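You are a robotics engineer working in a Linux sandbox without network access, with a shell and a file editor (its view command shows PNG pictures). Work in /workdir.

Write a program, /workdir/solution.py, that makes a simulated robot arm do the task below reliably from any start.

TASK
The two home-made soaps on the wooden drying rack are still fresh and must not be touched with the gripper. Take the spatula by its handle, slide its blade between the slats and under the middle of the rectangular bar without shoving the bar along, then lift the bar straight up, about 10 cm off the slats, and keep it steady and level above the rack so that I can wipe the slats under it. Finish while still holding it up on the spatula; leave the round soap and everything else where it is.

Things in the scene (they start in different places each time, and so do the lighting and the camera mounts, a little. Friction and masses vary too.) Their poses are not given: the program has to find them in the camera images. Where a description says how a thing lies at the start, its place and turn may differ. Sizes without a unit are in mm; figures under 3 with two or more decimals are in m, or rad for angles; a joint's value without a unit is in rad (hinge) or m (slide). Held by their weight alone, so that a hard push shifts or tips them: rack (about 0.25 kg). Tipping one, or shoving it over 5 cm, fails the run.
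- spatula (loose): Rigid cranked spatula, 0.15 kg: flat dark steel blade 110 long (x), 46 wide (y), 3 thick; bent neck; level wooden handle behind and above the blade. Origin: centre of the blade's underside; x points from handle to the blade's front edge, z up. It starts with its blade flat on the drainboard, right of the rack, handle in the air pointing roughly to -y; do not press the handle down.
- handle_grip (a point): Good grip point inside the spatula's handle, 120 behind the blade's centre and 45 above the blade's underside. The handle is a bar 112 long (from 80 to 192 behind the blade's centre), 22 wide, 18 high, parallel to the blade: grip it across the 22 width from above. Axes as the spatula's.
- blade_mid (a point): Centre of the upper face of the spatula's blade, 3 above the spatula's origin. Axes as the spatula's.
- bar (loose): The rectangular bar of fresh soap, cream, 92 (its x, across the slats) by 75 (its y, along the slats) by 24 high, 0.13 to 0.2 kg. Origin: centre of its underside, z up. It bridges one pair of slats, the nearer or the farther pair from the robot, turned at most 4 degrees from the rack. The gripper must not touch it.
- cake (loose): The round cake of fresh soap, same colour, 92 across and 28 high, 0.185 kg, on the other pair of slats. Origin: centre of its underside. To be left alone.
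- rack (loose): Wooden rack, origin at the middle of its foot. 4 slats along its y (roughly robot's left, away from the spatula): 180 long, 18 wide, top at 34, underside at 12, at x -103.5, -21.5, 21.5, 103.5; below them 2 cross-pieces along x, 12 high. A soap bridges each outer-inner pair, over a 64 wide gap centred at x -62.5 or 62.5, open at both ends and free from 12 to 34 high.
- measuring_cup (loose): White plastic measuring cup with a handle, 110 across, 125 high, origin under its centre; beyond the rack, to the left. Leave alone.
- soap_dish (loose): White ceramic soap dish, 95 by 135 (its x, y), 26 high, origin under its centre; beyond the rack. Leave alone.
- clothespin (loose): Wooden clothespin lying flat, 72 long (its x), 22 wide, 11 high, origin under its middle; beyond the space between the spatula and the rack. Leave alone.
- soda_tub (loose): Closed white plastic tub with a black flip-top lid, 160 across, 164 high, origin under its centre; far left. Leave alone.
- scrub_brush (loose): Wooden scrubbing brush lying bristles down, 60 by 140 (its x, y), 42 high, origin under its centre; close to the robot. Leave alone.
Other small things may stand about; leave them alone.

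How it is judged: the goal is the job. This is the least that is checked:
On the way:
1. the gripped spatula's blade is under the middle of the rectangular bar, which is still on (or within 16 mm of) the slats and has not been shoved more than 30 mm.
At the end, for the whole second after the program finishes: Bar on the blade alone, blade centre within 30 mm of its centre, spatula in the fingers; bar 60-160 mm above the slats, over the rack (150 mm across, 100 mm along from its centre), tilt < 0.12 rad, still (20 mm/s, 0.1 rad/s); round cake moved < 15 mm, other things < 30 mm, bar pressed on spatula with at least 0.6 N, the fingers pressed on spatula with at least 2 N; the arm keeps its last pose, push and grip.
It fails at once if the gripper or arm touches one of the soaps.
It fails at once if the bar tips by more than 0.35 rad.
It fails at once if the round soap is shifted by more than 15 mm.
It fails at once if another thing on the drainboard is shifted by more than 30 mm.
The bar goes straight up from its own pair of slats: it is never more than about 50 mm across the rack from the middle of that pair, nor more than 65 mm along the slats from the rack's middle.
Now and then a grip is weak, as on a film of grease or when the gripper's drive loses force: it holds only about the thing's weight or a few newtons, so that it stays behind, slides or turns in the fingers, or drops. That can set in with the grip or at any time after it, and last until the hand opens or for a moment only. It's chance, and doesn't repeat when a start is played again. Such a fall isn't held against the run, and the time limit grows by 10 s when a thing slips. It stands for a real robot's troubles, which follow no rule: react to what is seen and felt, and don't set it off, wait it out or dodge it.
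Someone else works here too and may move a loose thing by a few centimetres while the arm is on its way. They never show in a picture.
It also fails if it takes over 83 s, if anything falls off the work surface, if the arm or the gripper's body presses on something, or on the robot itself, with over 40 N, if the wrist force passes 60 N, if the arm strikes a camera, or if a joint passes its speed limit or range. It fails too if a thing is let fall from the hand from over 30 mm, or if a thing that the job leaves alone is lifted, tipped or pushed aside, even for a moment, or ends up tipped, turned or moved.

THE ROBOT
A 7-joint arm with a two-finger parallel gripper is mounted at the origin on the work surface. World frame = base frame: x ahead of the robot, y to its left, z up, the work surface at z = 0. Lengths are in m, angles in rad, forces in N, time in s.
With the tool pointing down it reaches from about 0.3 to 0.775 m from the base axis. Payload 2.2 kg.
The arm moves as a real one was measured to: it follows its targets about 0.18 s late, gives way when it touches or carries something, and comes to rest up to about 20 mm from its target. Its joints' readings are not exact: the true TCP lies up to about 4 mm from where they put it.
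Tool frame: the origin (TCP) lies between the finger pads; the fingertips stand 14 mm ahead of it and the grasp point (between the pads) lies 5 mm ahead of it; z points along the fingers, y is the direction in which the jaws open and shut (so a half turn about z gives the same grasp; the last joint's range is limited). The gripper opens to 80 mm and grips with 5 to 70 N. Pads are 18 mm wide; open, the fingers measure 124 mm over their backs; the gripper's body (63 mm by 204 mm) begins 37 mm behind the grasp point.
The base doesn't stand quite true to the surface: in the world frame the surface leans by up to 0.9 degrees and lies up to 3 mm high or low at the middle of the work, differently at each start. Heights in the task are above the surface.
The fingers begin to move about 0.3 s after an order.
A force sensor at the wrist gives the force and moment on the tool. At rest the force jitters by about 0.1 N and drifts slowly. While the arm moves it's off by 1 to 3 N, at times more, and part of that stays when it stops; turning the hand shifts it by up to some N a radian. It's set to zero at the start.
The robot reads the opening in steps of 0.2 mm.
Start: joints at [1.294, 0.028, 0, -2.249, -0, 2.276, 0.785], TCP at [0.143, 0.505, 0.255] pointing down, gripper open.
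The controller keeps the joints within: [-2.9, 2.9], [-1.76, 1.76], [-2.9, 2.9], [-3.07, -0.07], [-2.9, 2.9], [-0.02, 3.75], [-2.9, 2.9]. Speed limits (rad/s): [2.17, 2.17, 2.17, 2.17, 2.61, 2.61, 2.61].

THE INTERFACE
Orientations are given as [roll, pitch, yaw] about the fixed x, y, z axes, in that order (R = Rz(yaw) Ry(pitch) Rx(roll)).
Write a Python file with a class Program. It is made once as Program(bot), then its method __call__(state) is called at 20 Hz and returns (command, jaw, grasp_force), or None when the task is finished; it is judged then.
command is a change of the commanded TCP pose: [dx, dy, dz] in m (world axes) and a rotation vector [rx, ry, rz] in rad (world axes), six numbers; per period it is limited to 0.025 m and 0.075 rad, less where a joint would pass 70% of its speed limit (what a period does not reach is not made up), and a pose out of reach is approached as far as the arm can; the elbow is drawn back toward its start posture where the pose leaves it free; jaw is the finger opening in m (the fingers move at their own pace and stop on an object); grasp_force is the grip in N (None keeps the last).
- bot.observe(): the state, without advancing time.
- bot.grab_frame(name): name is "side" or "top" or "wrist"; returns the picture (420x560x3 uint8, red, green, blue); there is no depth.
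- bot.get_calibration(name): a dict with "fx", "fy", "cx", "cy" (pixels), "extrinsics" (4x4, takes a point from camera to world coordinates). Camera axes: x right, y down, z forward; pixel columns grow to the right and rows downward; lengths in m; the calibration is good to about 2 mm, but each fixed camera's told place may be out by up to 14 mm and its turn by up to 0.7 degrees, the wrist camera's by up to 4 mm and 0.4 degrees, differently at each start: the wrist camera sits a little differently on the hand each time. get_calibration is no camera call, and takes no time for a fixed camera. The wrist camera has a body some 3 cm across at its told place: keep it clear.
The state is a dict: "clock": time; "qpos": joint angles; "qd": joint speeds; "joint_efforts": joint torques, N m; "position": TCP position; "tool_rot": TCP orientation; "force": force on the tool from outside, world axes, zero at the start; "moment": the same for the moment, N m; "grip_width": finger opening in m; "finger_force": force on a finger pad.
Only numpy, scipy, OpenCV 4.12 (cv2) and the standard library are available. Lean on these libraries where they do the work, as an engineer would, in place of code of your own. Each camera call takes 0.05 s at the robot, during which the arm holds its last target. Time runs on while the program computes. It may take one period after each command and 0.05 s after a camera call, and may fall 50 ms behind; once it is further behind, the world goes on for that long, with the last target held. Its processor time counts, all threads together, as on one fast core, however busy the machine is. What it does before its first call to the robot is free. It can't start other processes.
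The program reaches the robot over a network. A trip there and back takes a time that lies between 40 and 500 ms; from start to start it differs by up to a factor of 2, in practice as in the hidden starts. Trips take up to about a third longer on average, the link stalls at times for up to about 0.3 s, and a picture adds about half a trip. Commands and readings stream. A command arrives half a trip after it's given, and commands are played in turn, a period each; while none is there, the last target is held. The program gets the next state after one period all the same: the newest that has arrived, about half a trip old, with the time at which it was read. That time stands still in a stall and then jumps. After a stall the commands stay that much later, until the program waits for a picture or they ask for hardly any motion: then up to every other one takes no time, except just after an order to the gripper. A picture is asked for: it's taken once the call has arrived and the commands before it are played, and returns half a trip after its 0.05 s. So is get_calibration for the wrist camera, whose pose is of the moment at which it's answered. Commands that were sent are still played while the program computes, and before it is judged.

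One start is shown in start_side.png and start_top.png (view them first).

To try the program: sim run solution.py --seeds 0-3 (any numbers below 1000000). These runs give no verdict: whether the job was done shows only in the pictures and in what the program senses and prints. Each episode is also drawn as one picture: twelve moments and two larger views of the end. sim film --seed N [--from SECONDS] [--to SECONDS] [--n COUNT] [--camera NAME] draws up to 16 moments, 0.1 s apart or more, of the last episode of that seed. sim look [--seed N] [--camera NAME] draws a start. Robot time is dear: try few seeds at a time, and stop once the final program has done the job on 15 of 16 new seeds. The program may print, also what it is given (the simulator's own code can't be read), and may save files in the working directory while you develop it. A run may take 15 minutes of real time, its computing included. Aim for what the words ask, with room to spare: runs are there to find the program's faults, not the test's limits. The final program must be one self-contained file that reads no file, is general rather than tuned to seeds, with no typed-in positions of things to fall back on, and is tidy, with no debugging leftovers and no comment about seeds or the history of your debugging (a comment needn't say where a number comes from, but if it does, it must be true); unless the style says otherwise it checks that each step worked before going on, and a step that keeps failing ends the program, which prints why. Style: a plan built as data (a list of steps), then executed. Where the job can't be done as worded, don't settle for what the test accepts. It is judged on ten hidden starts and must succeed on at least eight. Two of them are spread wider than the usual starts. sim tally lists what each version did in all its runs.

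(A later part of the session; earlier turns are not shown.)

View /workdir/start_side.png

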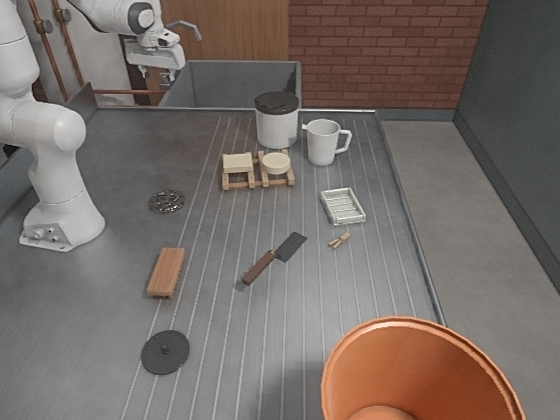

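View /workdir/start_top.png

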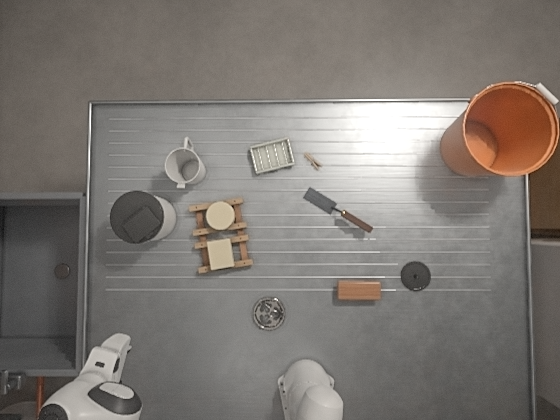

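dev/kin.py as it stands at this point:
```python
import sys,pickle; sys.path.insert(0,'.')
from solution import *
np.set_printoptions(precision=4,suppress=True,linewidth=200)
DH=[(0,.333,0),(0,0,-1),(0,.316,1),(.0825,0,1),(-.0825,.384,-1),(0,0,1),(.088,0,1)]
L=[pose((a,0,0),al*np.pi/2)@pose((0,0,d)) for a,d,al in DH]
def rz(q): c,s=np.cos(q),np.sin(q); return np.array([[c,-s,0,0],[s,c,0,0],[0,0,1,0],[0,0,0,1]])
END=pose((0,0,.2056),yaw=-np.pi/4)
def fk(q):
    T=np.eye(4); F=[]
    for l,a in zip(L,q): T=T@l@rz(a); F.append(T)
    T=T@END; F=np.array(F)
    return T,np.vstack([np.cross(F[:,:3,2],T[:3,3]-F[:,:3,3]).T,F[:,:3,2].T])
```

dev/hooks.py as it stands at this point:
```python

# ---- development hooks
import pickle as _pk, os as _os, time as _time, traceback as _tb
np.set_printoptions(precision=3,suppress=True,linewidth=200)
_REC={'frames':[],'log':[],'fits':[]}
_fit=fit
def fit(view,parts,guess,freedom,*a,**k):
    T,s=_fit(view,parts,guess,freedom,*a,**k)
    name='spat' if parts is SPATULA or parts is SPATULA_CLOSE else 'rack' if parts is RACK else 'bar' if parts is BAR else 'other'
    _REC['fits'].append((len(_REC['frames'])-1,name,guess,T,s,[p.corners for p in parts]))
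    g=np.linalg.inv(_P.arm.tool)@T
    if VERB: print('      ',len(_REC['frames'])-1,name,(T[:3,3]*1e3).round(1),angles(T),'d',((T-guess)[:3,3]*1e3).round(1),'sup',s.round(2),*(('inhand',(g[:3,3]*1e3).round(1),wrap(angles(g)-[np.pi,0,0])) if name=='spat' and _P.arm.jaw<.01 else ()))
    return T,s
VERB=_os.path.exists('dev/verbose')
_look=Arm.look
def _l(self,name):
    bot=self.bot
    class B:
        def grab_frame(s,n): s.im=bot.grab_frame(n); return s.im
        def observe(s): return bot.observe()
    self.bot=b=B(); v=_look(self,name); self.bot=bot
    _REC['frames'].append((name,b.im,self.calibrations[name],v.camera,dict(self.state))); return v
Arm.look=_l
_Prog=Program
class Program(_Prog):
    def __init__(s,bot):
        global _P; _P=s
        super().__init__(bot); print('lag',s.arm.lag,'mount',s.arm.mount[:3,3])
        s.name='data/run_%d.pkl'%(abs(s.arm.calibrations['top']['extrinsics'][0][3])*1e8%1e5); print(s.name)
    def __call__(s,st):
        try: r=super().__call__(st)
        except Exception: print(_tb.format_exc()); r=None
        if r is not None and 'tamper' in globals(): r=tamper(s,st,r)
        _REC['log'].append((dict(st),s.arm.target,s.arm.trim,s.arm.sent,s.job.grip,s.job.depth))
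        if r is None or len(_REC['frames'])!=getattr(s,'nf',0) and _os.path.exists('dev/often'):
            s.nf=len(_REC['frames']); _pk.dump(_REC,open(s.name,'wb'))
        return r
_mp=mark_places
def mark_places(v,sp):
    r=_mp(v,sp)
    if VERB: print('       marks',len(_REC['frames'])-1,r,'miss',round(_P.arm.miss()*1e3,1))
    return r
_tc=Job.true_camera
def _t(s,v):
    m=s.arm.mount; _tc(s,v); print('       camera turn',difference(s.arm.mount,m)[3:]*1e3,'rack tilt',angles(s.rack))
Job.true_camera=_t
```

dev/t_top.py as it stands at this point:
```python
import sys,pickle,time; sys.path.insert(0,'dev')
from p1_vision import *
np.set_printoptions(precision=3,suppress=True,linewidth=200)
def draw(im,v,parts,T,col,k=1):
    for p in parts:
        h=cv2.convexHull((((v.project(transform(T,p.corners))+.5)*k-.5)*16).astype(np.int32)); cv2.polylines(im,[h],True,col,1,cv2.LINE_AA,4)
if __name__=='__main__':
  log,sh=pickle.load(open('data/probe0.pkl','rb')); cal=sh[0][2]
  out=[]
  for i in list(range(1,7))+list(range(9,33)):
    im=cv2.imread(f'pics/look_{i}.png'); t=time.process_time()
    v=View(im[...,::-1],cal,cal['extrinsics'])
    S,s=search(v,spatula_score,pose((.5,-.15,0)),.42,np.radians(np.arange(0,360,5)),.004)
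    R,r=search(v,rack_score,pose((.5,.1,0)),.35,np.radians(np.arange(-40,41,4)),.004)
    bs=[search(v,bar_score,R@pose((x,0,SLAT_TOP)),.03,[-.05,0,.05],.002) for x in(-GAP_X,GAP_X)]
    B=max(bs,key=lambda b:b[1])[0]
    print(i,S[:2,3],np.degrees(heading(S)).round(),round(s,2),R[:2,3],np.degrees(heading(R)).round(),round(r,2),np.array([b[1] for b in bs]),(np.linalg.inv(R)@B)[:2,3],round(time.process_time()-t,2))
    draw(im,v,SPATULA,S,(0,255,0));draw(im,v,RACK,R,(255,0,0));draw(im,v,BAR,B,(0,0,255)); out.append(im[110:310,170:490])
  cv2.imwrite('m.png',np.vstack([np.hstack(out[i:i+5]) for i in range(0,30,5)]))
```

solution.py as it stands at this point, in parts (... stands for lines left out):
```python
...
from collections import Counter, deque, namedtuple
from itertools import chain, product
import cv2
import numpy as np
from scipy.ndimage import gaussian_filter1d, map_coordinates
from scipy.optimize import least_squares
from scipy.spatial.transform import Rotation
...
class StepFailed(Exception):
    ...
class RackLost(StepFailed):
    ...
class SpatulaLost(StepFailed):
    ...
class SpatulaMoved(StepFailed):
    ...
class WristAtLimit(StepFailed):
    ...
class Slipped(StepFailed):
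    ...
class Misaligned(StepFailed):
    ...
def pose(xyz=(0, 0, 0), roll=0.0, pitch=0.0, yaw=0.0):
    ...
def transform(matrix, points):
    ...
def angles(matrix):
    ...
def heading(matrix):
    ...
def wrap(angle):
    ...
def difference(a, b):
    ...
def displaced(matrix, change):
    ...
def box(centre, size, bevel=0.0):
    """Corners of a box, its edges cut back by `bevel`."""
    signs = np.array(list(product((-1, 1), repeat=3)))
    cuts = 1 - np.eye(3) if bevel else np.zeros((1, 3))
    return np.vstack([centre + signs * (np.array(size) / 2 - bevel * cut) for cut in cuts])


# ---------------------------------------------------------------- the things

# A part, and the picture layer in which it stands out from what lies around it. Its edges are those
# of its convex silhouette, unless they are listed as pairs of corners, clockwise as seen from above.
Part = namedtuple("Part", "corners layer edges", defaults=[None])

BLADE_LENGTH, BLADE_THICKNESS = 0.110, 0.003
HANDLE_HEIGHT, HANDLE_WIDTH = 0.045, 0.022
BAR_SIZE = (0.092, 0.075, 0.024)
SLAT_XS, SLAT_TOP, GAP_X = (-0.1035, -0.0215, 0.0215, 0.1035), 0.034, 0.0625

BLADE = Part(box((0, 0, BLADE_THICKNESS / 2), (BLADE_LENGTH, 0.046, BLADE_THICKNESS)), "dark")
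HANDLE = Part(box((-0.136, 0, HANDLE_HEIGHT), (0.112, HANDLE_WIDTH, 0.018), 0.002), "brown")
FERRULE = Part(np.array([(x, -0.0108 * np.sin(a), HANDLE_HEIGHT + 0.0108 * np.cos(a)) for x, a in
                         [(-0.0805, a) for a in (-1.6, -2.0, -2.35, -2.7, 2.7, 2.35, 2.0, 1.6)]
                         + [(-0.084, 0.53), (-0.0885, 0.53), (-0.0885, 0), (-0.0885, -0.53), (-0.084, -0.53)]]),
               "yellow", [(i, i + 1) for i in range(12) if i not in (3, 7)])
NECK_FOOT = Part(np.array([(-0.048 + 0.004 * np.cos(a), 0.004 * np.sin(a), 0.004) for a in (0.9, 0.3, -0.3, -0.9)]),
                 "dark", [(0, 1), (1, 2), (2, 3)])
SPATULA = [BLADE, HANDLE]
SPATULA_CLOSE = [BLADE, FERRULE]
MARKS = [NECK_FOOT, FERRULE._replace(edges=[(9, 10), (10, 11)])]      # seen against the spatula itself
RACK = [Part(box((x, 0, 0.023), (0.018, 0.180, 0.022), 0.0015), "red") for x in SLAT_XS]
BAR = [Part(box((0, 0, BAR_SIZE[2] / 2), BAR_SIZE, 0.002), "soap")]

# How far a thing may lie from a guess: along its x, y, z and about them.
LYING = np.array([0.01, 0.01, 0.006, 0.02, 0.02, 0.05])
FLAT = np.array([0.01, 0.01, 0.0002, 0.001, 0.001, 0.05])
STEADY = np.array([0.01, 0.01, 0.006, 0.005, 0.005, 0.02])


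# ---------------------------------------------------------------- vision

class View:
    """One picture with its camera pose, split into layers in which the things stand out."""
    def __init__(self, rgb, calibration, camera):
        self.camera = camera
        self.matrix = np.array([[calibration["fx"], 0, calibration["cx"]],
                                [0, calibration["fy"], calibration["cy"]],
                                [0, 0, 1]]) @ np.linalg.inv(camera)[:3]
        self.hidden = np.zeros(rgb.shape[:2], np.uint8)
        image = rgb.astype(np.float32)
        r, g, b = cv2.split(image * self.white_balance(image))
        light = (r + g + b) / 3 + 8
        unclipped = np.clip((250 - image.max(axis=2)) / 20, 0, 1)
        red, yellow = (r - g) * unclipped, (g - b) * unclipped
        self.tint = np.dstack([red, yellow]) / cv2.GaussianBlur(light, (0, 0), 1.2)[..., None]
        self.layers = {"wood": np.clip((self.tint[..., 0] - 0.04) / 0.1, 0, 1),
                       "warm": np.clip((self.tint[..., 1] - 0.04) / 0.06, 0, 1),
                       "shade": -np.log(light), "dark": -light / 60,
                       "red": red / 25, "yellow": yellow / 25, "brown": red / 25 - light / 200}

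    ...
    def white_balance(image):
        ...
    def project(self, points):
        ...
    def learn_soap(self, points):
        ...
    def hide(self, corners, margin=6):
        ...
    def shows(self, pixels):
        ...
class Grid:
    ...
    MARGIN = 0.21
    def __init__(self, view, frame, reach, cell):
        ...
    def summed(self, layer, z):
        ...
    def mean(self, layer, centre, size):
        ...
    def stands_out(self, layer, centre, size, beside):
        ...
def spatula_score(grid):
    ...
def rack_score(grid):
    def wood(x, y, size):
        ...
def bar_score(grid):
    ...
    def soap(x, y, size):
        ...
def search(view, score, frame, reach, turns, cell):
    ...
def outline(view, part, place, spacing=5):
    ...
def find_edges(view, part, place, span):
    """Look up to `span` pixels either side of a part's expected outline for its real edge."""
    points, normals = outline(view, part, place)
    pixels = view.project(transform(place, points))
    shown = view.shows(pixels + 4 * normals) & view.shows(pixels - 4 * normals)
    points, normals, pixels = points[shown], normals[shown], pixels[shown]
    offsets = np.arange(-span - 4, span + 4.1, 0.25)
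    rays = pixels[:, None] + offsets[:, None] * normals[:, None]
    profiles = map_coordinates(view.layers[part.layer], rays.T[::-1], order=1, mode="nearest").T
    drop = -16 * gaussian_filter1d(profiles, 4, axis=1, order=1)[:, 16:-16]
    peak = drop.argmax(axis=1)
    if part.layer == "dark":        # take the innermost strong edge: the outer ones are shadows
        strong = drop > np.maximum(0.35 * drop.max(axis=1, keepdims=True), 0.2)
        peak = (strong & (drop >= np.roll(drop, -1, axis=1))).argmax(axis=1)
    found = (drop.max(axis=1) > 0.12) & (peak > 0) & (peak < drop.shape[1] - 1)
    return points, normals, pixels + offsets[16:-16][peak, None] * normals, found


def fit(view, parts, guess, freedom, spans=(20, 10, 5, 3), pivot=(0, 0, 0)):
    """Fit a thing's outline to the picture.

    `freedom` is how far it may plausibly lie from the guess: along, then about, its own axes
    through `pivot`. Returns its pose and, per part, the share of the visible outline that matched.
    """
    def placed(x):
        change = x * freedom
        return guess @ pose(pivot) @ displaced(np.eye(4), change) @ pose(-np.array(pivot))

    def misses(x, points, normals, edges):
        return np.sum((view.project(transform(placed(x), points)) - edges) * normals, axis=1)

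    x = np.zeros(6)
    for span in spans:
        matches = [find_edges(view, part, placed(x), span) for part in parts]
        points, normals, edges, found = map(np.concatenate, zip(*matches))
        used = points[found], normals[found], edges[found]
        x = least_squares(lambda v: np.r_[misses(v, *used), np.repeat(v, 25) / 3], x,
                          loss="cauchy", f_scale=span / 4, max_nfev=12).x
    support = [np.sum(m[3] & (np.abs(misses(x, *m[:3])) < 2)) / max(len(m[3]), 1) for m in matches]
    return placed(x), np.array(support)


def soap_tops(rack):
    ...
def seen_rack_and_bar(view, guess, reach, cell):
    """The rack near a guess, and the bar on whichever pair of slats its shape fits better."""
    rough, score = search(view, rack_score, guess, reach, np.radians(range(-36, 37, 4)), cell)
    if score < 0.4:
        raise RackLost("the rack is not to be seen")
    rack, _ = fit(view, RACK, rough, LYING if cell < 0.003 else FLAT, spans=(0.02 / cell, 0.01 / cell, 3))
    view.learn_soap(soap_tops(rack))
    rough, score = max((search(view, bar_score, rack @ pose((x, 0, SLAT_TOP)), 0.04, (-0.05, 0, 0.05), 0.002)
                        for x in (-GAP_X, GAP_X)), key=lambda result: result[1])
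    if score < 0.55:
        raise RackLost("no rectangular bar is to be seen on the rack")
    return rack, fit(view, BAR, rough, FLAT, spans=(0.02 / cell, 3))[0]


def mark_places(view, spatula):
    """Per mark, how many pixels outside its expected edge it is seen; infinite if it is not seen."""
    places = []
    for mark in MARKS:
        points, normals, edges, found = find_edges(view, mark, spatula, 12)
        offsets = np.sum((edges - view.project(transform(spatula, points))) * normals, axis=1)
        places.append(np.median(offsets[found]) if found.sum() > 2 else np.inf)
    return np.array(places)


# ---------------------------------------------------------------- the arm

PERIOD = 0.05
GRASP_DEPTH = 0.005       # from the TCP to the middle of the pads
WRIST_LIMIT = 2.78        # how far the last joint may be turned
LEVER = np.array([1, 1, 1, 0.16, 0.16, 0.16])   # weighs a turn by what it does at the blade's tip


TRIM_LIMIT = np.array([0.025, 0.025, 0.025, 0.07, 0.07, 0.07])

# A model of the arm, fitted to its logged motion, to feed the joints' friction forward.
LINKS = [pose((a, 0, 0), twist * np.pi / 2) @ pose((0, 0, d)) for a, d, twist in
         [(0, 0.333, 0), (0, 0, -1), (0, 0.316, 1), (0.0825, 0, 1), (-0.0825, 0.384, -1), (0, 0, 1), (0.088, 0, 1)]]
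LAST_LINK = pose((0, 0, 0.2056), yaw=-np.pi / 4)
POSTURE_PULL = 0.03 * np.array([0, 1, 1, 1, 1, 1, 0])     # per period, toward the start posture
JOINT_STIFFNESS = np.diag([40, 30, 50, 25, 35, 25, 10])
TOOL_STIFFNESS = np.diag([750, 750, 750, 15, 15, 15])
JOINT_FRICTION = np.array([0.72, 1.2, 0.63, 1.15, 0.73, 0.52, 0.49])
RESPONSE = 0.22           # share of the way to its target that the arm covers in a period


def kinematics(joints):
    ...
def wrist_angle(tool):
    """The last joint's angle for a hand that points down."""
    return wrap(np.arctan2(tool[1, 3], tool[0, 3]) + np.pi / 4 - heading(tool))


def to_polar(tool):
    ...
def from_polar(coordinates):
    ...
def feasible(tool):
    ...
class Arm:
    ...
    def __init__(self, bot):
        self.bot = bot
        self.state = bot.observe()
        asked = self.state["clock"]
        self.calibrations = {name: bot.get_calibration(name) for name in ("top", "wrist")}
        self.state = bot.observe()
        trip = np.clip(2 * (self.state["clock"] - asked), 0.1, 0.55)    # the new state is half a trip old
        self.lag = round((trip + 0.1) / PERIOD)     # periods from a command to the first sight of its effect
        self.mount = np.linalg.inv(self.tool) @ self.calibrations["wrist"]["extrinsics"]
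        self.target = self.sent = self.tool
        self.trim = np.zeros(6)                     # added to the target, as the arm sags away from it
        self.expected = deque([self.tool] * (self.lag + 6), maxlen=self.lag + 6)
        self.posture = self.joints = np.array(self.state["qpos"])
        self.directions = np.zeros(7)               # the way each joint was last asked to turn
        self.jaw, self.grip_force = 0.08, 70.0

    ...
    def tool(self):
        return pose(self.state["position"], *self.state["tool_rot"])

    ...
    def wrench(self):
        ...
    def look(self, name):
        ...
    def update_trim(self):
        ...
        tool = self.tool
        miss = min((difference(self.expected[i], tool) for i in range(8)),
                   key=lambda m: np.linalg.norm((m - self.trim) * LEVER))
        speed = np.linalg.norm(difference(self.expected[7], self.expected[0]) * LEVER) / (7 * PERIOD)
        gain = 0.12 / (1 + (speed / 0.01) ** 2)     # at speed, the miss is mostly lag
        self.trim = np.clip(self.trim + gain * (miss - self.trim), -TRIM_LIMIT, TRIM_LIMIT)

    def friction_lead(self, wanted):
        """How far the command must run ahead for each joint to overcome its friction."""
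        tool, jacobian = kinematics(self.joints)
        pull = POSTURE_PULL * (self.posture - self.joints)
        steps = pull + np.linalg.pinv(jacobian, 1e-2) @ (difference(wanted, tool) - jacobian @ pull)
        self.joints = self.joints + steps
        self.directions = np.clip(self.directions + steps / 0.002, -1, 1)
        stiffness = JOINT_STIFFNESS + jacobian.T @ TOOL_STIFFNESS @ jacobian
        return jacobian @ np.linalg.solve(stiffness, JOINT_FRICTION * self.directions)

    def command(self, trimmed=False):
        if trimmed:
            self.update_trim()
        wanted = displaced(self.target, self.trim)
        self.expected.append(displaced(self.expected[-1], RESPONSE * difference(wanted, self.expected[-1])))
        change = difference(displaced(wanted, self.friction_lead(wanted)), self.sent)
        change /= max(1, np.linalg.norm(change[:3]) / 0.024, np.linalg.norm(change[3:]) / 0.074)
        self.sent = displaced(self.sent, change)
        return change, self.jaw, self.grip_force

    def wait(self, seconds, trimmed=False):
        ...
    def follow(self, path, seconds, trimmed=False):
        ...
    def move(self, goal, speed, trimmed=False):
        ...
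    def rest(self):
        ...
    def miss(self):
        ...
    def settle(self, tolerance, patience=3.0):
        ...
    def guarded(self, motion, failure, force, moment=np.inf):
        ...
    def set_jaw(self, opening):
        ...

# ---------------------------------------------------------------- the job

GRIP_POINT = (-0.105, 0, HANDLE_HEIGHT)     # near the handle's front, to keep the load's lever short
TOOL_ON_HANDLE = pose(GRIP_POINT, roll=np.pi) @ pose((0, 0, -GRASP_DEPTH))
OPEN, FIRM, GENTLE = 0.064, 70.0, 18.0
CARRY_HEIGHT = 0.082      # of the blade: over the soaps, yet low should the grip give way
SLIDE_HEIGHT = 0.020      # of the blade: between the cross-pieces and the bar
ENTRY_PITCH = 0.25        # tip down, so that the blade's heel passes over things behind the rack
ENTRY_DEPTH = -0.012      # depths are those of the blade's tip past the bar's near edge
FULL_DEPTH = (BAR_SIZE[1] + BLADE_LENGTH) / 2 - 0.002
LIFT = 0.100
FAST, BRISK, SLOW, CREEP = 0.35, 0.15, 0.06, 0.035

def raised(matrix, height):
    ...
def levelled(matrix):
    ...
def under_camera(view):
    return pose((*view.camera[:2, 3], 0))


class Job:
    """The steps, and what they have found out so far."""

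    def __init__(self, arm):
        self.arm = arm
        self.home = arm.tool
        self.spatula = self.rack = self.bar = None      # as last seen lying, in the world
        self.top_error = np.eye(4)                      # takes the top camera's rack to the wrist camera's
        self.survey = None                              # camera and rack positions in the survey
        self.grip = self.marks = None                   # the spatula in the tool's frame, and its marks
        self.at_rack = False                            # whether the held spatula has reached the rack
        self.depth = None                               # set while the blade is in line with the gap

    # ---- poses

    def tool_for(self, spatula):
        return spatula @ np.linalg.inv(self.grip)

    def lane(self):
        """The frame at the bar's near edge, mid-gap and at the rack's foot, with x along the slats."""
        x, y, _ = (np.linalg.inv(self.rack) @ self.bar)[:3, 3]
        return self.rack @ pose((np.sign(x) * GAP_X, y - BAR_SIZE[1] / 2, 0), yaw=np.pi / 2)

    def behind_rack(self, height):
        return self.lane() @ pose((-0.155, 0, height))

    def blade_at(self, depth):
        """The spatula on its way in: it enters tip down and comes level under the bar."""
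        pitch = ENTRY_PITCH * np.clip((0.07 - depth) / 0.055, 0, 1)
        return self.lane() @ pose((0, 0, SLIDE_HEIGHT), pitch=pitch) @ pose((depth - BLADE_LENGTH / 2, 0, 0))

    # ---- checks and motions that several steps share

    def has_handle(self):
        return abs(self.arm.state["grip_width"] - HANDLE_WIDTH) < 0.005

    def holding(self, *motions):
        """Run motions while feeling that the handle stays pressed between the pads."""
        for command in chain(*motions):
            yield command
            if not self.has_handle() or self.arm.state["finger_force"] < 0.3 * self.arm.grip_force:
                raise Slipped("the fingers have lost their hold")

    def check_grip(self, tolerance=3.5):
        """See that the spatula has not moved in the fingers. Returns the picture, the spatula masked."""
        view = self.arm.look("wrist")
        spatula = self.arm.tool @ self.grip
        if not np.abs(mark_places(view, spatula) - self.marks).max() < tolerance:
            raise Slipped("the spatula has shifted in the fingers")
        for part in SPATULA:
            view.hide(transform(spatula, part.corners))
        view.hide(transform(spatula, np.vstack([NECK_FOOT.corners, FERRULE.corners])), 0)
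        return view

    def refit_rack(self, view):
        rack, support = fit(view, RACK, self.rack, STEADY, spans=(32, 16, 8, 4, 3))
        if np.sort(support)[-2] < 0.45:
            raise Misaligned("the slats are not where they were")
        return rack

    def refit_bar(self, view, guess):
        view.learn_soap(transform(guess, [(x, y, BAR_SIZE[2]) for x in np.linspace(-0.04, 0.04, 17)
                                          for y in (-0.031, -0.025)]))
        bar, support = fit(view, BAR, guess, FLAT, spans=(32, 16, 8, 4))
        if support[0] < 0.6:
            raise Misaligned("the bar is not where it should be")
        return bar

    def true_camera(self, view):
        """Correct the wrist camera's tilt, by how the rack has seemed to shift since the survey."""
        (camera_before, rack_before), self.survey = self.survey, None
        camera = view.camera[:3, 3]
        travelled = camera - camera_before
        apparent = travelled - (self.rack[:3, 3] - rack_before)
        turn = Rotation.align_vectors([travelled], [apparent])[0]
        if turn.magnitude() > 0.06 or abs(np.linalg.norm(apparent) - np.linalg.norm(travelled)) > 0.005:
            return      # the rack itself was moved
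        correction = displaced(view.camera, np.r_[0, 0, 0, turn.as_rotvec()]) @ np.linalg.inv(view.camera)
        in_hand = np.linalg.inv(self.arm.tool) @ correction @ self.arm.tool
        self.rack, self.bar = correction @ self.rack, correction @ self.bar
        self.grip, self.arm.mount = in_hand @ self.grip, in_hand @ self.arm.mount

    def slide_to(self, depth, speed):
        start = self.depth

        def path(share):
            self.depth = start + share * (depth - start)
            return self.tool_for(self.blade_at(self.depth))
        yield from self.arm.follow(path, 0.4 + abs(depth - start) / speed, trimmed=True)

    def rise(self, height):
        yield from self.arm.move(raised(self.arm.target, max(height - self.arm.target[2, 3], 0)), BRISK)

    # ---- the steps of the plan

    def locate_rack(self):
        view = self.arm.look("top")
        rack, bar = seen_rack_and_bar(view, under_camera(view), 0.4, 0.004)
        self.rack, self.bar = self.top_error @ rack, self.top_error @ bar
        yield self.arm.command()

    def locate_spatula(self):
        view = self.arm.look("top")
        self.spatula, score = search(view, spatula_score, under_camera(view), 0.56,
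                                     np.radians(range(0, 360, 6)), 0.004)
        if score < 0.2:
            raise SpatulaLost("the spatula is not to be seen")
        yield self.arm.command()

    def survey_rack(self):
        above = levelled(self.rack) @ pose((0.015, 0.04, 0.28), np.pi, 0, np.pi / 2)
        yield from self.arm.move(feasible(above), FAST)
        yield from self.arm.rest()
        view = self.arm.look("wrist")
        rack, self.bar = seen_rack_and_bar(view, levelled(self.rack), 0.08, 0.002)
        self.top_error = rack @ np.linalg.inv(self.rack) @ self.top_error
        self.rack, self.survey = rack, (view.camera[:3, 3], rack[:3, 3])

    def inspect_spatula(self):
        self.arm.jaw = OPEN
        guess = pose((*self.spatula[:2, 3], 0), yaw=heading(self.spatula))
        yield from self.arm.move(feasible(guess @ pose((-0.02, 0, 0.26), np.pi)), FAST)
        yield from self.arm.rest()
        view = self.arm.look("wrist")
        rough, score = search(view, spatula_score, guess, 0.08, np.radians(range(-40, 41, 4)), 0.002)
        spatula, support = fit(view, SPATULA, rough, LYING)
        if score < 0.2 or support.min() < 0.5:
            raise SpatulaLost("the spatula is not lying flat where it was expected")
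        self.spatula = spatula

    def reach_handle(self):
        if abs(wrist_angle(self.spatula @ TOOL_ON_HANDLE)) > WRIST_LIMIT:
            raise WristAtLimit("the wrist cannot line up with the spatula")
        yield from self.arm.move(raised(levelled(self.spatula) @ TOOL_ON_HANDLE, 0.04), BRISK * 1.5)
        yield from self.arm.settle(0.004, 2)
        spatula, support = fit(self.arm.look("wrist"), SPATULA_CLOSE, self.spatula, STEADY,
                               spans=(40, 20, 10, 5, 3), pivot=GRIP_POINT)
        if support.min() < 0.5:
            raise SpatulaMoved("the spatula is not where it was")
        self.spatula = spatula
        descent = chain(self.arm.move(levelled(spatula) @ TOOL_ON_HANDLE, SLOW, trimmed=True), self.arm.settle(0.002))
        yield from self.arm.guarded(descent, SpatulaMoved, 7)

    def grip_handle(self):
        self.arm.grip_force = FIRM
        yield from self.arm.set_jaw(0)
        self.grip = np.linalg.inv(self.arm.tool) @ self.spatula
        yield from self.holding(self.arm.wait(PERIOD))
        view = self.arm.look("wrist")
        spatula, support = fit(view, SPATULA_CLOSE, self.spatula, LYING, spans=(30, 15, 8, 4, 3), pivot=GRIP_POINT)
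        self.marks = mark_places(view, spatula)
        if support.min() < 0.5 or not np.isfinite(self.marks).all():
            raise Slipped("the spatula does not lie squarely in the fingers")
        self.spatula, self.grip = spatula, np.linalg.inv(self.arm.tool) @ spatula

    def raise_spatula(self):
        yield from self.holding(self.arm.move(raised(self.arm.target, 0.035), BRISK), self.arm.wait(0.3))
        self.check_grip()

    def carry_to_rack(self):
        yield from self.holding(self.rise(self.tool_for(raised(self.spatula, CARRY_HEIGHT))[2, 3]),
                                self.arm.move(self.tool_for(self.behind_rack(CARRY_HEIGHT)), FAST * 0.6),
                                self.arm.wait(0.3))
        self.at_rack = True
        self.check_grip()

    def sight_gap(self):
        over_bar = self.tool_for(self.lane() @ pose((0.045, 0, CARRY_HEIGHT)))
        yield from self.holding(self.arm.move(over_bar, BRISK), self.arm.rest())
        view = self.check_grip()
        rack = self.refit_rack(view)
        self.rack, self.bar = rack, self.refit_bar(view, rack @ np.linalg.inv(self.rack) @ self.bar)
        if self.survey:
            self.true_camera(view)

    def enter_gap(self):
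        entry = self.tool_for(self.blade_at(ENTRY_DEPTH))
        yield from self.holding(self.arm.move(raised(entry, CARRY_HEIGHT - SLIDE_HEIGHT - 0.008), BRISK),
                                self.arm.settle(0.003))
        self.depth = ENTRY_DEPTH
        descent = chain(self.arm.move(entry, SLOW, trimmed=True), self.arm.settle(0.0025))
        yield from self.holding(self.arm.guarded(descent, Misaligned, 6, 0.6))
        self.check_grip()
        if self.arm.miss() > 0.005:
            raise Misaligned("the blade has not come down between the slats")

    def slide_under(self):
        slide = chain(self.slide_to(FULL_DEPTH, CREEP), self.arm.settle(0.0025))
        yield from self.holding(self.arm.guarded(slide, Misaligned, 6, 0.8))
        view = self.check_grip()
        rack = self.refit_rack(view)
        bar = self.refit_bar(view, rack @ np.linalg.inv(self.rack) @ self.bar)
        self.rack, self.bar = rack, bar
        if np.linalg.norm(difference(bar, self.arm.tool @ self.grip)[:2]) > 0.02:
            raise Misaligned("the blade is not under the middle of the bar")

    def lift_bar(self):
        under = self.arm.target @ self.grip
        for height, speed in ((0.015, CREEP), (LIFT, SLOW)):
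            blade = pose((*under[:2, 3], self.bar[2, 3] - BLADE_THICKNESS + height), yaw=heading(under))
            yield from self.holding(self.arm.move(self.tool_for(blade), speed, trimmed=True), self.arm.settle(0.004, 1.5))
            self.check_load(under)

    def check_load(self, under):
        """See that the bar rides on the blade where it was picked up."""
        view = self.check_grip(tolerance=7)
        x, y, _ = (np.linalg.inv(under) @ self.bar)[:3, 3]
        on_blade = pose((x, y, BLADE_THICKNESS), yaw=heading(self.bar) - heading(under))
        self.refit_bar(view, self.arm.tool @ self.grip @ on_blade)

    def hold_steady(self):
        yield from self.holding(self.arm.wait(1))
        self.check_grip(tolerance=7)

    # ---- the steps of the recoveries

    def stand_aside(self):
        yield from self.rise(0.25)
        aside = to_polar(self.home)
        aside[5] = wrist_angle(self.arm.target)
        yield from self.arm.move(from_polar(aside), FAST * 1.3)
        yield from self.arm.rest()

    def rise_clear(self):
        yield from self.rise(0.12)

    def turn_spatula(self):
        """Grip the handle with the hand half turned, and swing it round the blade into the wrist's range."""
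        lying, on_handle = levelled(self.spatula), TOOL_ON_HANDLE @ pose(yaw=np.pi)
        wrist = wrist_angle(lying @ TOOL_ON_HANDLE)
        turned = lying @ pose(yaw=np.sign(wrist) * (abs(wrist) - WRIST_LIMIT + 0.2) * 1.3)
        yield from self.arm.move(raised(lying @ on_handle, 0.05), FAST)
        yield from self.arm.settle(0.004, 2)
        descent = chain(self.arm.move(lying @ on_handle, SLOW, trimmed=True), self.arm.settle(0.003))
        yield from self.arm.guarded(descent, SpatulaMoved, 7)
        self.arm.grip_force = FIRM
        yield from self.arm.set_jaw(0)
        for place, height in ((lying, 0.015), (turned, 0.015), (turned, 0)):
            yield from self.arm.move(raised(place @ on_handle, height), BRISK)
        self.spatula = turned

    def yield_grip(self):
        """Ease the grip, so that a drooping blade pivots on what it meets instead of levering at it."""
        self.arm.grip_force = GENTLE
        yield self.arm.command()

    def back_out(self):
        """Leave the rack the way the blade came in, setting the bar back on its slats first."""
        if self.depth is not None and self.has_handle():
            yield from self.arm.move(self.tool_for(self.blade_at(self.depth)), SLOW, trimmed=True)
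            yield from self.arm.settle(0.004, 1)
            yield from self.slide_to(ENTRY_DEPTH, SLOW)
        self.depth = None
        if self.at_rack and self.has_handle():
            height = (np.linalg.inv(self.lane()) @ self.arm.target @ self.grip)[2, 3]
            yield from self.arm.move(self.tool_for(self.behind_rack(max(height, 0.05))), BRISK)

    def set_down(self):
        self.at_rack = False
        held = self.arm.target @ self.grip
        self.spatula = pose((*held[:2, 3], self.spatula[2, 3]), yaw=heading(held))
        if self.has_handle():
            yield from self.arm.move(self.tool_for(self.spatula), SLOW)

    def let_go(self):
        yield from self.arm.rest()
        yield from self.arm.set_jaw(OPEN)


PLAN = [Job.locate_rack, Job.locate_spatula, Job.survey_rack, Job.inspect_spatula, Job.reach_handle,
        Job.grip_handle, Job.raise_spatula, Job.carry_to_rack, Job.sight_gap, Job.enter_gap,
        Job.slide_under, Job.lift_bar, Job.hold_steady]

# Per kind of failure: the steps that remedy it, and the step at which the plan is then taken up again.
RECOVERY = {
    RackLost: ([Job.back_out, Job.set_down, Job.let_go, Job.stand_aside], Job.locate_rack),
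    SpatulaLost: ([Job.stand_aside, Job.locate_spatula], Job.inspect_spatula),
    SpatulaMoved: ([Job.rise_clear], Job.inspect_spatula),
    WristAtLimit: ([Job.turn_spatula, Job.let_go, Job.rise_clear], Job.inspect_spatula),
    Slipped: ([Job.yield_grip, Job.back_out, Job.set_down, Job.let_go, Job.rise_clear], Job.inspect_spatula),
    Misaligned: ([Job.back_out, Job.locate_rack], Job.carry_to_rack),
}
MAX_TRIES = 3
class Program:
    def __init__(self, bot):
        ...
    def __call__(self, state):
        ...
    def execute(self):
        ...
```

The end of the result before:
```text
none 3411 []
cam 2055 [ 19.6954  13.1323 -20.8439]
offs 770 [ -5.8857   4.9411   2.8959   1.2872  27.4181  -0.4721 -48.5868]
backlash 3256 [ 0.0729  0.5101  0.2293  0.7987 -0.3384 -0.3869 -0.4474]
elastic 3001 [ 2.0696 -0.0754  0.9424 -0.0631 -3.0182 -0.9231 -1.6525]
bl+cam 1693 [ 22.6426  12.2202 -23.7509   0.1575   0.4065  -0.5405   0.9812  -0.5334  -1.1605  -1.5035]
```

```bash
cd /workdir; python3 - <<'E'
s=open('solution.py').read()
def cut(a,b,new=''):
    global s
    i=s.index(a); j=s.index(b,i); s=s[:i]+new+s[j:]
def rep(a,b):
    global s
    assert a in s,a
    s=s.replace(a,b)
# kinematics with offsets
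rep("# A model of the arm, fitted to its logged motion, to feed the joints' friction forward.","# A model of the arm, fitted to logged motions and pictures.")
rep("POSTURE_PULL =","JOINT_OFFSETS = np.array([-0.006, 0.005, 0.003, 0.001, 0.027, 0, -0.048])    # true angle less reading\nPOSTURE_PULL =")
rep('''        self.mount = np.linalg.inv(self.tool) @ self.calibrations["wrist"]["extrinsics"]
        self.target = self.sent = self.tool
''','''        self.sent = pose(self.state["position"], *self.state["tool_rot"])
        self.mount = np.linalg.inv(self.sent) @ self.calibrations["wrist"]["extrinsics"]
        self.target = self.tool
''')
rep('np.array(self.state["qpos"])\n','self.state["qpos"] + JOINT_OFFSETS\n')
rep('''        return pose(self.state["position"], *self.state["tool_rot"])''','''        return kinematics(self.state["qpos"] + JOINT_OFFSETS)[0]''')
rep("return jacobian @ np.linalg.solve(stiffness, JOINT_FRICTION * self.directions)","return jacobian @ (np.linalg.solve(stiffness, JOINT_FRICTION * self.directions) - JOINT_OFFSETS)")
rep('"""How far the command must run ahead for each joint to overcome its friction."""','"""What to add to a pose so that each joint makes up for its friction and its offset."""')
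s=s.replace("friction_lead","lead")
rep("        self.joints = self.joints + steps\n","        self.joints = self.joints + np.clip(steps, -0.1, 0.1)\n")
rep('''    """The last joint's angle for a hand that points down."""''','''    """The last joint's true angle for a hand that points down."""''')
rep("WRIST_LIMIT = 2.78 ","WRIST_LIMIT = 2.75 ")
cut("    def true_camera","    def slide_to")
rep('''        if self.survey:
            self.true_camera(view)
''','')
rep("        self.survey = None                              # camera and rack positions in the survey\n","")
rep("        self.rack, self.survey = rack, (view.camera[:3, 3], rack[:3, 3])\n","        self.rack = rack\n")
# layers, edges, support
rep('''"red": red / 25, "yellow": yellow / 25, "brown": red / 25 - light / 200}''','''"red": red / 25, "yellow": yellow / 25, "brown": red / 25 - light / 200,
                       "unred": -self.tint[..., 0] * 5, "cream": self.tint[..., 1] * 4}''')
rep('''# A part, and the picture layer in which it stands out from what lies around it. Its edges are those''','''# A part, and the picture layers in which it stands out from what lies around it. Its edges are those''')
rep('"corners layer edges"','"corners layers edges"')
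for l in("dark","brown","yellow","red"): s=s.replace(f', "{l}")',f', ["{l}"])').replace(f'"{l}", [(',f'["{l}"], [(')
rep('0.002), "soap")]','0.002), ["unred", "cream"])]')
rep('''[(-0.048 + 0.004''','''[(-0.047 + 0.004''')
rep('''["dark"], [(0, 1)''','''["shade"], [(0, 1)''')
rep('''    profiles = map_coordinates(view.layers[part.layer], rays.T[::-1], order=1, mode="nearest").T
    drop = -16 * gaussian_filter1d(profiles, 4, axis=1, order=1)[:, 16:-16]
''','''    profiles = [map_coordinates(view.layers[name], rays.T[::-1], order=1, mode="nearest").T for name in part.layers]
    drop = np.max(-16 * gaussian_filter1d(profiles, 4, axis=2, order=1), axis=0)[:, 16:-16]
''')
rep('''    if part.layer == "dark":        #''','''    if part is BLADE:       #''')
rep('''through `pivot`. Returns its pose and, per part, the share of the visible outline that matched.''','''through `pivot`. Returns its pose and the share of the visible outline that matched, counted for
    the edges that run across the picture or for those that run up it, whichever matched worse.''')
cut("    support = [np.sum(m[3]","\n\ndef ",'''    matched = found & (np.abs(misses(x, points, normals, edges)) < 2.5)
    across = np.abs(normals[:, 1]) > np.abs(normals[:, 0])
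    return placed(x), min(matched[group].sum() / max(group.sum(), 5) for group in (across, ~across))
''')
s=s.replace("support.min()","support").replace("np.sort(support)[-2] < 0.45","support < 0.4").replace("support[0] < 0.6","support < 0.5")
cut("        view.learn_soap(transform(guess","        bar, support = fit(view, BAR, guess")
cut("    rough, score = max((search(view, bar_score","    if score < 0.55",'''    rough, score = search(view, bar_score, rack @ pose((0, 0, SLAT_TOP)), 0.09, np.linspace(-0.15, 0.15, 7), 0.002)
''')
rep("and the bar on whichever pair of slats its shape fits better","and the bar on it")
rep("LYING = np.array([0.01, 0.01, 0.006, 0.02, 0.02, 0.05])","LYING = np.array([0.01, 0.01, 0.006, 0.01, 0.01, 0.05])")
rep("STEADY = np.array([0.01, 0.01, 0.006, 0.005, 0.005, 0.02])","STEADY = np.array([0.01, 0.01, 0.006, 0.003, 0.001, 0.02])")
rep("LYING if cell < 0.003 else FLAT","LYING * 2 if cell < 0.003 else FLAT")
rep("SLIDE_HEIGHT = 0.020","SLIDE_HEIGHT = 0.021")
# marks
rep('''    def check_grip(self, tolerance=3.5):''','''    def check_grip(self, slack=1):''')
rep('''        if not np.abs(mark_places(view, spatula) - self.marks).max() < tolerance:
''','''        neck, ferrule = np.abs(mark_places(view, spatula) - self.marks) / slack
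        if neck > 4.5 or not ferrule < 2.3:     # in shadow the neck's foot may not show
''')
s=s.replace("check_grip(tolerance=7)","check_grip(slack=2)").replace("else np.inf)\n    return np.array(places)","else np.nan)\n    return np.array(places)").replace("infinite if it is not seen","NaN if it is not seen")
rep("not np.isfinite(self.marks).all()","np.isnan(self.marks[1])")
rep("fit(view, SPATULA_CLOSE, self.spatula, LYING, spans=(30, 15, 8, 4, 3), pivot=GRIP_POINT)","fit(view, SPATULA_CLOSE, self.spatula, STEADY * (1, 1, 1, 3, 1, 2),\n                               spans=(30, 15, 8, 4, 3), pivot=GRIP_POINT)")
# table plane
rep('''    def lane(self):''','''    def on_drainboard(self, place):
        """A pose dropped onto the plane in which the rack stands."""
        relative = np.linalg.inv(self.rack) @ place
        return self.rack @ pose((*relative[:2, 3], 0), yaw=heading(relative))

    def lane(self):''')
rep("guess = pose((*self.spatula[:2, 3], 0), yaw=heading(self.spatula))","guess = self.on_drainboard(self.spatula)")
rep("feasible(guess @ pose((-0.02","feasible(levelled(guess) @ pose((-0.02")
s=s.replace("raised(levelled(self.spatula) @ TOOL_ON_HANDLE, 0.04)","raised(self.spatula @ TOOL_ON_HANDLE, 0.04)").replace("levelled(spatula) @ TOOL_ON_HANDLE","spatula @ TOOL_ON_HANDLE")
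# recovery order
cut("    def yield_grip","        self.depth = None\n        if self.at_rack",'''    def lower_bar(self):
        """Bring the blade back down between the slats, which leaves the bar on them."""
        if self.depth is not None and self.has_handle():
            yield from self.arm.move(self.tool_for(self.blade_at(self.depth)), SLOW, trimmed=True)
            yield from self.arm.settle(0.004, 1)

    def ease_grip(self):
        """Let a drooping blade pivot on what it meets instead of levering at it."""
        self.arm.grip_force = GENTLE
        yield self.arm.command()

    def back_out(self):
        """Leave the rack the way the blade came."""
        if self.depth is not None and self.has_handle():
            yield from self.slide_to(ENTRY_DEPTH, SLOW)
''')
rep("[Job.yield_grip, Job.back_out,","[Job.lower_bar, Job.ease_grip, Job.back_out,")
rep("Misaligned: ([Job.back_out,","Misaligned: ([Job.lower_bar, Job.back_out,")
open('solution.py','w').write(s)
h=open('dev/hooks.py').read()
h=h[:h.index("_tc=Job.true_camera")].replace("s.round(2)","round(s,2)").replace("if r is None or len","if r is None or (st['clock']>81 and len(_REC['log'])%20==0) or len")
open('dev/hooks.py','w').write(h)
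E
cat > dev/replay.py <<'E'
from kin import *
np.set_printoptions(precision=3)
class A:
    def look(s,n): return s.v
for fn in sys.argv[1:]:
    R=pickle.load(open(fn,'rb')); print(fn); M=None; arm=A(); arm.tool=np.eye(4); job=Job(arm); spat=None; last=None
    for f,(n,im,c,cam,st) in enumerate(R['frames']):
        if n!='wrist': continue
        told=pose(st['position'],*st['tool_rot'])
        if M is None: M=np.linalg.inv(told)@cam
        tool=arm.tool=kinematics(st['qpos']+JOINT_OFFSETS)[0]; v=arm.v=View(im,c,tool@M); C=v.camera@np.linalg.inv(cam); fits={x[1]:x[3] for x in R['fits'] if x[0]==f}
        for side in(-1,1): v.hide(transform(tool,box((0, side * (st["grip_width"] / 2 + 0.013), -0.008), (0.024, 0.028, 0.046))))
        def p(name,T,s,ref=None): print(' ',f,name,(T[:3,3]*1e3).round(1),angles(T),round(s,2),'' if ref is None else (difference(T,ref)*1e3).round(1))
        held=st['grip_width']<.03
        if not held and 'rack' in fits:
            job.rack,job.bar=seen_rack_and_bar(v,levelled(C@fits['rack']),.08,.002); p('rack',job.rack,1); p('bar',np.linalg.inv(job.rack)@job.bar,1)
        elif 'spat' in fits and tool[2,3]>.2:
            g=job.on_drainboard(C@fits['spat']); spat,s=fit(v,SPATULA,g,LYING); p('spat',spat,s,g)
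        elif 'spat' in fits and not held:
            T,s=fit(v,SPATULA_CLOSE,spat,STEADY,spans=(40,20,10,5,3),pivot=GRIP_POINT); p('close',T,s,spat); spat=T
        elif 'spat' in fits and not last:
            T,s=fit(v,SPATULA_CLOSE,spat,STEADY*(1,1,1,3,1,2),spans=(30,15,8,4,3),pivot=GRIP_POINT); p('grip',T,s,spat); job.grip=np.linalg.inv(tool)@T; job.marks=mark_places(v,T); print('     marks',job.marks,job.grip[:3,3]*1e3,wrap(angles(job.grip)-[np.pi,0,0]))
        elif held:
            m=mark_places(v,tool@job.grip)-job.marks; print(' ',f,'marks',m)
            try: job.check_grip(3)
            except Slipped: continue
            if 'rack' in fits:
                T,s=fit(v,RACK,job.rack,STEADY,spans=(32,16,8,4,3)); p('rack',T,s,job.rack); g=T@np.linalg.inv(job.rack)@job.bar; job.rack=T
                B,s=fit(v,BAR,g,FLAT,spans=(32,16,8,4)); p('bar',B,s,g); job.bar=g; print('      blade in lane',(np.linalg.inv(job.lane())@tool@job.grip)[:3,3]*1e3,angles(np.linalg.inv(job.lane())@tool@job.grip))
            elif 'bar' in fits:
                g=tool@job.grip@pose((0,0,.003),yaw=heading(job.bar)-heading(job.lane())); B,s=fit(v,BAR,g,FLAT,spans=(32,16,8,4)); p('load',B,s,g)
        last=held
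E
python3 dev/replay.py keep/a[123].pkl data/s0a.pkl
```

```text
keep/a1.pkl
  2 rack [603.5 124.6  -2.7] [-0.001  0.016  0.159] 1 
  2 bar [ 63.1 -13.9  34. ] [-0.    0.   -0.01] 1 
  3 spat [ 427.  -133.7   -0.5] [ 0.012 -0.011  2.524] 0.87 [-0.1  0.  -1.4  0.1  0.1 -3.2]
  4 close [ 426.  -132.7   -1.4] [ 0.012 -0.011  2.525] 0.66 [-1.1  1.  -0.9 -0.  -0.   1.7]
  5 grip [ 425.3 -132.8   -1.4] [ 0.008 -0.011  2.487] 0.71 [ -0.7  -0.2  -0.    3.   -2.7 -38.3]
     marks [ 1.   -0.25] [105.017   0.626  51.501] [0.019 0.002 0.039]
  6 marks [-1.25 -0.75]
  7 marks [-1.   -0.75]
  8 marks [-1.5   -0.625]
  8 rack [603.5 125.9  -2.8] [-0.001  0.016  0.155] 0.78 [ 0.   1.3 -0.  -0.1 -0.1 -3.6]
  8 bar [667.8 121.5  30.3] [-0.001  0.016  0.145] 0.79 [-0.7 -0.6  0.  -0.  -0.  -0.3]
      blade in lane [38.909  2.124 85.029] [-0.015 -0.052  0.004]
  9 marks [-1.    -0.625]
  10 marks [-1.5 -0.5]
  10 rack [603.2 125.8  -3.3] [-0.001  0.016  0.157] 0.7 [-0.3 -0.1 -0.5  0.3  0.2  1.3]
  10 bar [667.9 122.1  29.8] [-0.001  0.016  0.145] 0.46 [-0.3  0.   0.   0.  -0.  -1.7]
      blade in lane [36.169 -1.682 22.621] [-0.007 -0.052  0.002]
  11 marks [-3.    -1.875]
  11 load [665.4 123.3  43.8] [0.047 0.014 0.155] 0.91 [-1.1  1.1 -0.2  0.2  0.1  1. ]
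  12 marks [-2.75 -2.  ]
  12 load [665.1 123.9 130.6] [0.05  0.022 0.157] 0.82 [-1.4  1.1 -0.3  0.3 -0.1  4.4]
  13 marks [-2. -2.]
keep/a2.pkl
  2 rack [615.6 214.1  -2. ] [ 0.01  -0.001 -0.155] 1 
  2 bar [61.8  5.2 34. ] [-0.     0.    -0.054] 1 
  3 spat [ 475.1 -118.1   -6.7] [-0.007 -0.008  1.655] 0.9 [ 0.  -0.  -0.9 -1.4 -3.3  0.3]
  4 close [ 494.1 -131.   -39.5] [-0.007 -0.008  1.638] 0.46 [ 19.  -12.8 -32.8   0.1  -0.  -17.1]
  5 spat [ 491.3 -126.1   -8.1] [-0.007 -0.008  1.657] 0.94 [ 0.   0.  -2.3 -1.1 -3.6 -1.6]
  6 close [ 491.  -125.8   -6.9] [-0.007 -0.008  1.658] 0.85 [-0.3  0.3  1.1  0.   0.2  1.2]
  7 grip [ 490.9 -125.6   -6.9] [-0.005 -0.009  1.658] 0.8 [-0.1  0.2  0.1 -0.1  1.8  0.3]
     marks [0.5  0.25] [105.231   0.422  50.486] [-0.003 -0.004  0.   ]
  8 marks [-1.25  -0.625]
  9 marks [-1.25  -0.625]
  10 marks [-1.   -0.75]
  10 rack [615.7 214.3  -1.8] [ 0.01  -0.001 -0.159] 0.71 [ 0.1  0.3  0.2 -0.2 -0.  -3.6]
  10 bar [676.8 209.2  32.2] [ 0.01  -0.001 -0.202] 1.0 [-0.7 -0.1 -0.1  0.  -0.1 11.3]
      blade in lane [39.491  0.865 81.02 ] [-0.005  0.016 -0.003]
  11 marks [-1.    -0.875]
  12 marks [-1.25  -0.625]
  12 rack [615.4 214.2  -2.1] [ 0.01  -0.001 -0.158] 0.64 [-0.3 -0.1 -0.3 -0.3 -0.3  0.8]
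  12 bar [670.4 210.3  32.1] [ 0.01  -0.001 -0.21 ] 0.32 [-6.8  1.   0.  -0.  -0.   2.4]
      blade in lane [35.142 -1.021 19.795] [-0.003  0.018 -0.004]
  13 marks [ 8.75 -1.25]
  13 load [674.7 209.2  48. ] [-0.024  0.007 -0.214] 0.81 [-5.  -0.3  3.5 -0.1 -0.  -0.3]
  14 marks [ 5.5   -1.375]
  14 load [676.  207.  129.3] [-0.024  0.016 -0.216] 0.86 [-3.2 -0.9 -0.   0.1  0.   0.2]
  15 marks [ 9.5  -1.25]
keep/a3.pkl
  2 rack [421.7 178.3  -4. ] [ 0.003 -0.017  0.025] 1 
  2 bar [ 63.8 -10.9  34. ] [-0.     0.    -0.045] 1 
  3 spat [ 637.4 -142.7   -4.9] [-0.013 -0.007  1.289] 0.91 [ 0.1  0.  -3.5  0.4  2.7  2.4]
  4 close [ 637.4 -142.2   -5.5] [-0.013 -0.007  1.292] 0.63 [-0.   0.5 -0.6 -0.   0.1  2.7]
  5 grip [ 637.6 -141.8   -5. ] [-0.004 -0.007  1.292] 0.75 [0.2 0.3 0.5 2.4 8.1 0.3]
     marks [-0.25  0.  ] [106.527   0.401  49.83 ] [-0.007 -0.011 -0.003]
  6 marks [-0.25  -0.375]
  7 marks [-0.25  -0.125]
  8 marks [-0.25  0.  ]
  8 rack [421.9 178.4  -5.2] [ 0.003 -0.017  0.023] 0.77 [ 0.2  0.1 -1.2 -0.2  0.2 -2.2]
  8 bar [485.4 168.9  29.7] [ 0.003 -0.017 -0.008] 0.89 [-0.   0.  -0.1 -0.2  0.  14.1]
      blade in lane [38.988  0.562 86.367] [-0.013 -0.066  0.   ]
  10 marks [-0.25  -0.125]
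  11 marks [-0.25  0.  ]
  11 rack [422.2 178.8  -3.9] [ 0.002 -0.017  0.024] 0.72 [ 0.2  0.4  1.3 -0.5  0.1  1.5]
  11 bar [485.9 169.   31. ] [ 0.003 -0.017 -0.012] 0.5 [ 0.2 -0.4 -0.1 -0.1 -0.   9.3]
      blade in lane [36.996 -0.002 84.863] [-0.013 -0.065 -0.002]
  12 marks [-0.   -0.25]
  13 marks [-0.25  -0.125]
  13 rack [422.3 178.9  -5.7] [ 0.003 -0.017  0.024] 0.66 [ 0.1  0.1 -1.7  0.5  0.1  0.2]
  13 bar [485.7 169.2  29.4] [ 0.003 -0.016 -0.017] 0.85 [-0.  -0.3 -0.  -0.1 -0.   3.3]
      blade in lane [35.184  0.334 25.524] [-0.004 -0.059  0.006]
  14 marks [-0.75 -0.5 ]
  15 spat [485.4 -18.1  -5.5] [-0.012 -0.002  1.608] 0.94 [ 0.1 -0.  -0.3 -0.8  4.5  3.2]
  16 close [485.5 -17.1  -6.3] [-0.012 -0.002  1.609] 0.71 [ 0.1  1.  -0.8 -0.1  0.5  1. ]
  17 grip [485.6 -17.1  -6.3] [-0.004 -0.002  1.61 ] 0.8 [ 0.1 -0.  -0.  -0.2  7.4  0.8]
     marks [0. 0.] [102.079   0.517  52.012] [-0.005 -0.008 -0.001]
  18 marks [-0.75  -0.375]
  19 marks [-0.5   -0.375]
  20 marks [-0.75 -0.25]
  20 rack [424.4 181.   -1.2] [ 0.004 -0.016  0.   ] 0.5 [  2.1   2.    4.5   1.6   0.1 -23.9]
  20 bar [485.3 164.3  33.9] [ 0.005 -0.016 -0.024] 0.73 [-2.3 -5.6  0.  -0.4 -0.1 20.4]
      blade in lane [48.991  0.201 75.22 ] [-0.006  0.005  0.026]
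  22 marks [-0.5 -0.5]
  23 marks [-0.75 -0.25]
  23 rack [421.8 178.8  -5.1] [ 0.004 -0.016  0.022] 0.7 [-2.6 -2.2 -4.  -0.6  0.  21.7]
  23 bar [479.4 163.8  29.7] [ 0.004 -0.016 -0.027] 0.68 [-5.9 -5.4 -0.1  0.1  0.  -4.7]
      blade in lane [29.668 -2.327 81.977] [-0.014  0.028 -0.016]
data/s0a.pkl
  1 rack [616.1  66.5   1.2] [ 0.006  0.008 -0.176] 1 
  1 bar [62.9 13.4 34. ] [-0.    -0.     0.027] 1 
  2 spat [ 494.3 -226.1   -3.1] [ 0.009 -0.007  1.364] 0.93 [-0.  -0.  -3.1  2.  -0.3 -2.8]
  3 close [ 494.9 -225.1   -3.1] [ 0.009 -0.007  1.364] 0.81 [ 0.7  1.  -0.1 -0.   0.1  0.1]
  4 close [ 495.3 -224.9   -2.5] [ 0.009 -0.007  1.362] 0.86 [ 0.3  0.2  0.6  0.1  0.3 -2.3]
  5 grip [ 495.7 -224.8   -2.4] [ 0.01  -0.008  1.375] 0.85 [ 0.5  0.1  0.1  0.3  0.6 13.4]
     marks [0.5 0. ] [107.123  -0.574  47.801] [ 0.014 -0.006 -0.012]
  6 marks [-0.75 -0.5 ]
  7 marks [-0.75 -0.5 ]
  8 marks [-1.25 -0.75]
  8 rack [616.6  66.6   1.5] [ 0.006  0.008 -0.178] 0.8 [ 0.5  0.1  0.2  0.  -0.2 -2.1]
  8 bar [680.9  67.8  34.9] [ 0.006  0.008 -0.153] 0.82 [-0.2 -0.6 -0.1  0.1  0.1 -1.4]
      blade in lane [39.714  0.994 81.167] [-0.013 -0.012 -0.009]
  9 marks [-0.5  -0.75]
  10 marks [-0.5 -0.5]
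  11 marks [-0.75 -0.75]
  12 marks [-0.5  -0.25]
  13 marks [-1.25 -1.25]
```

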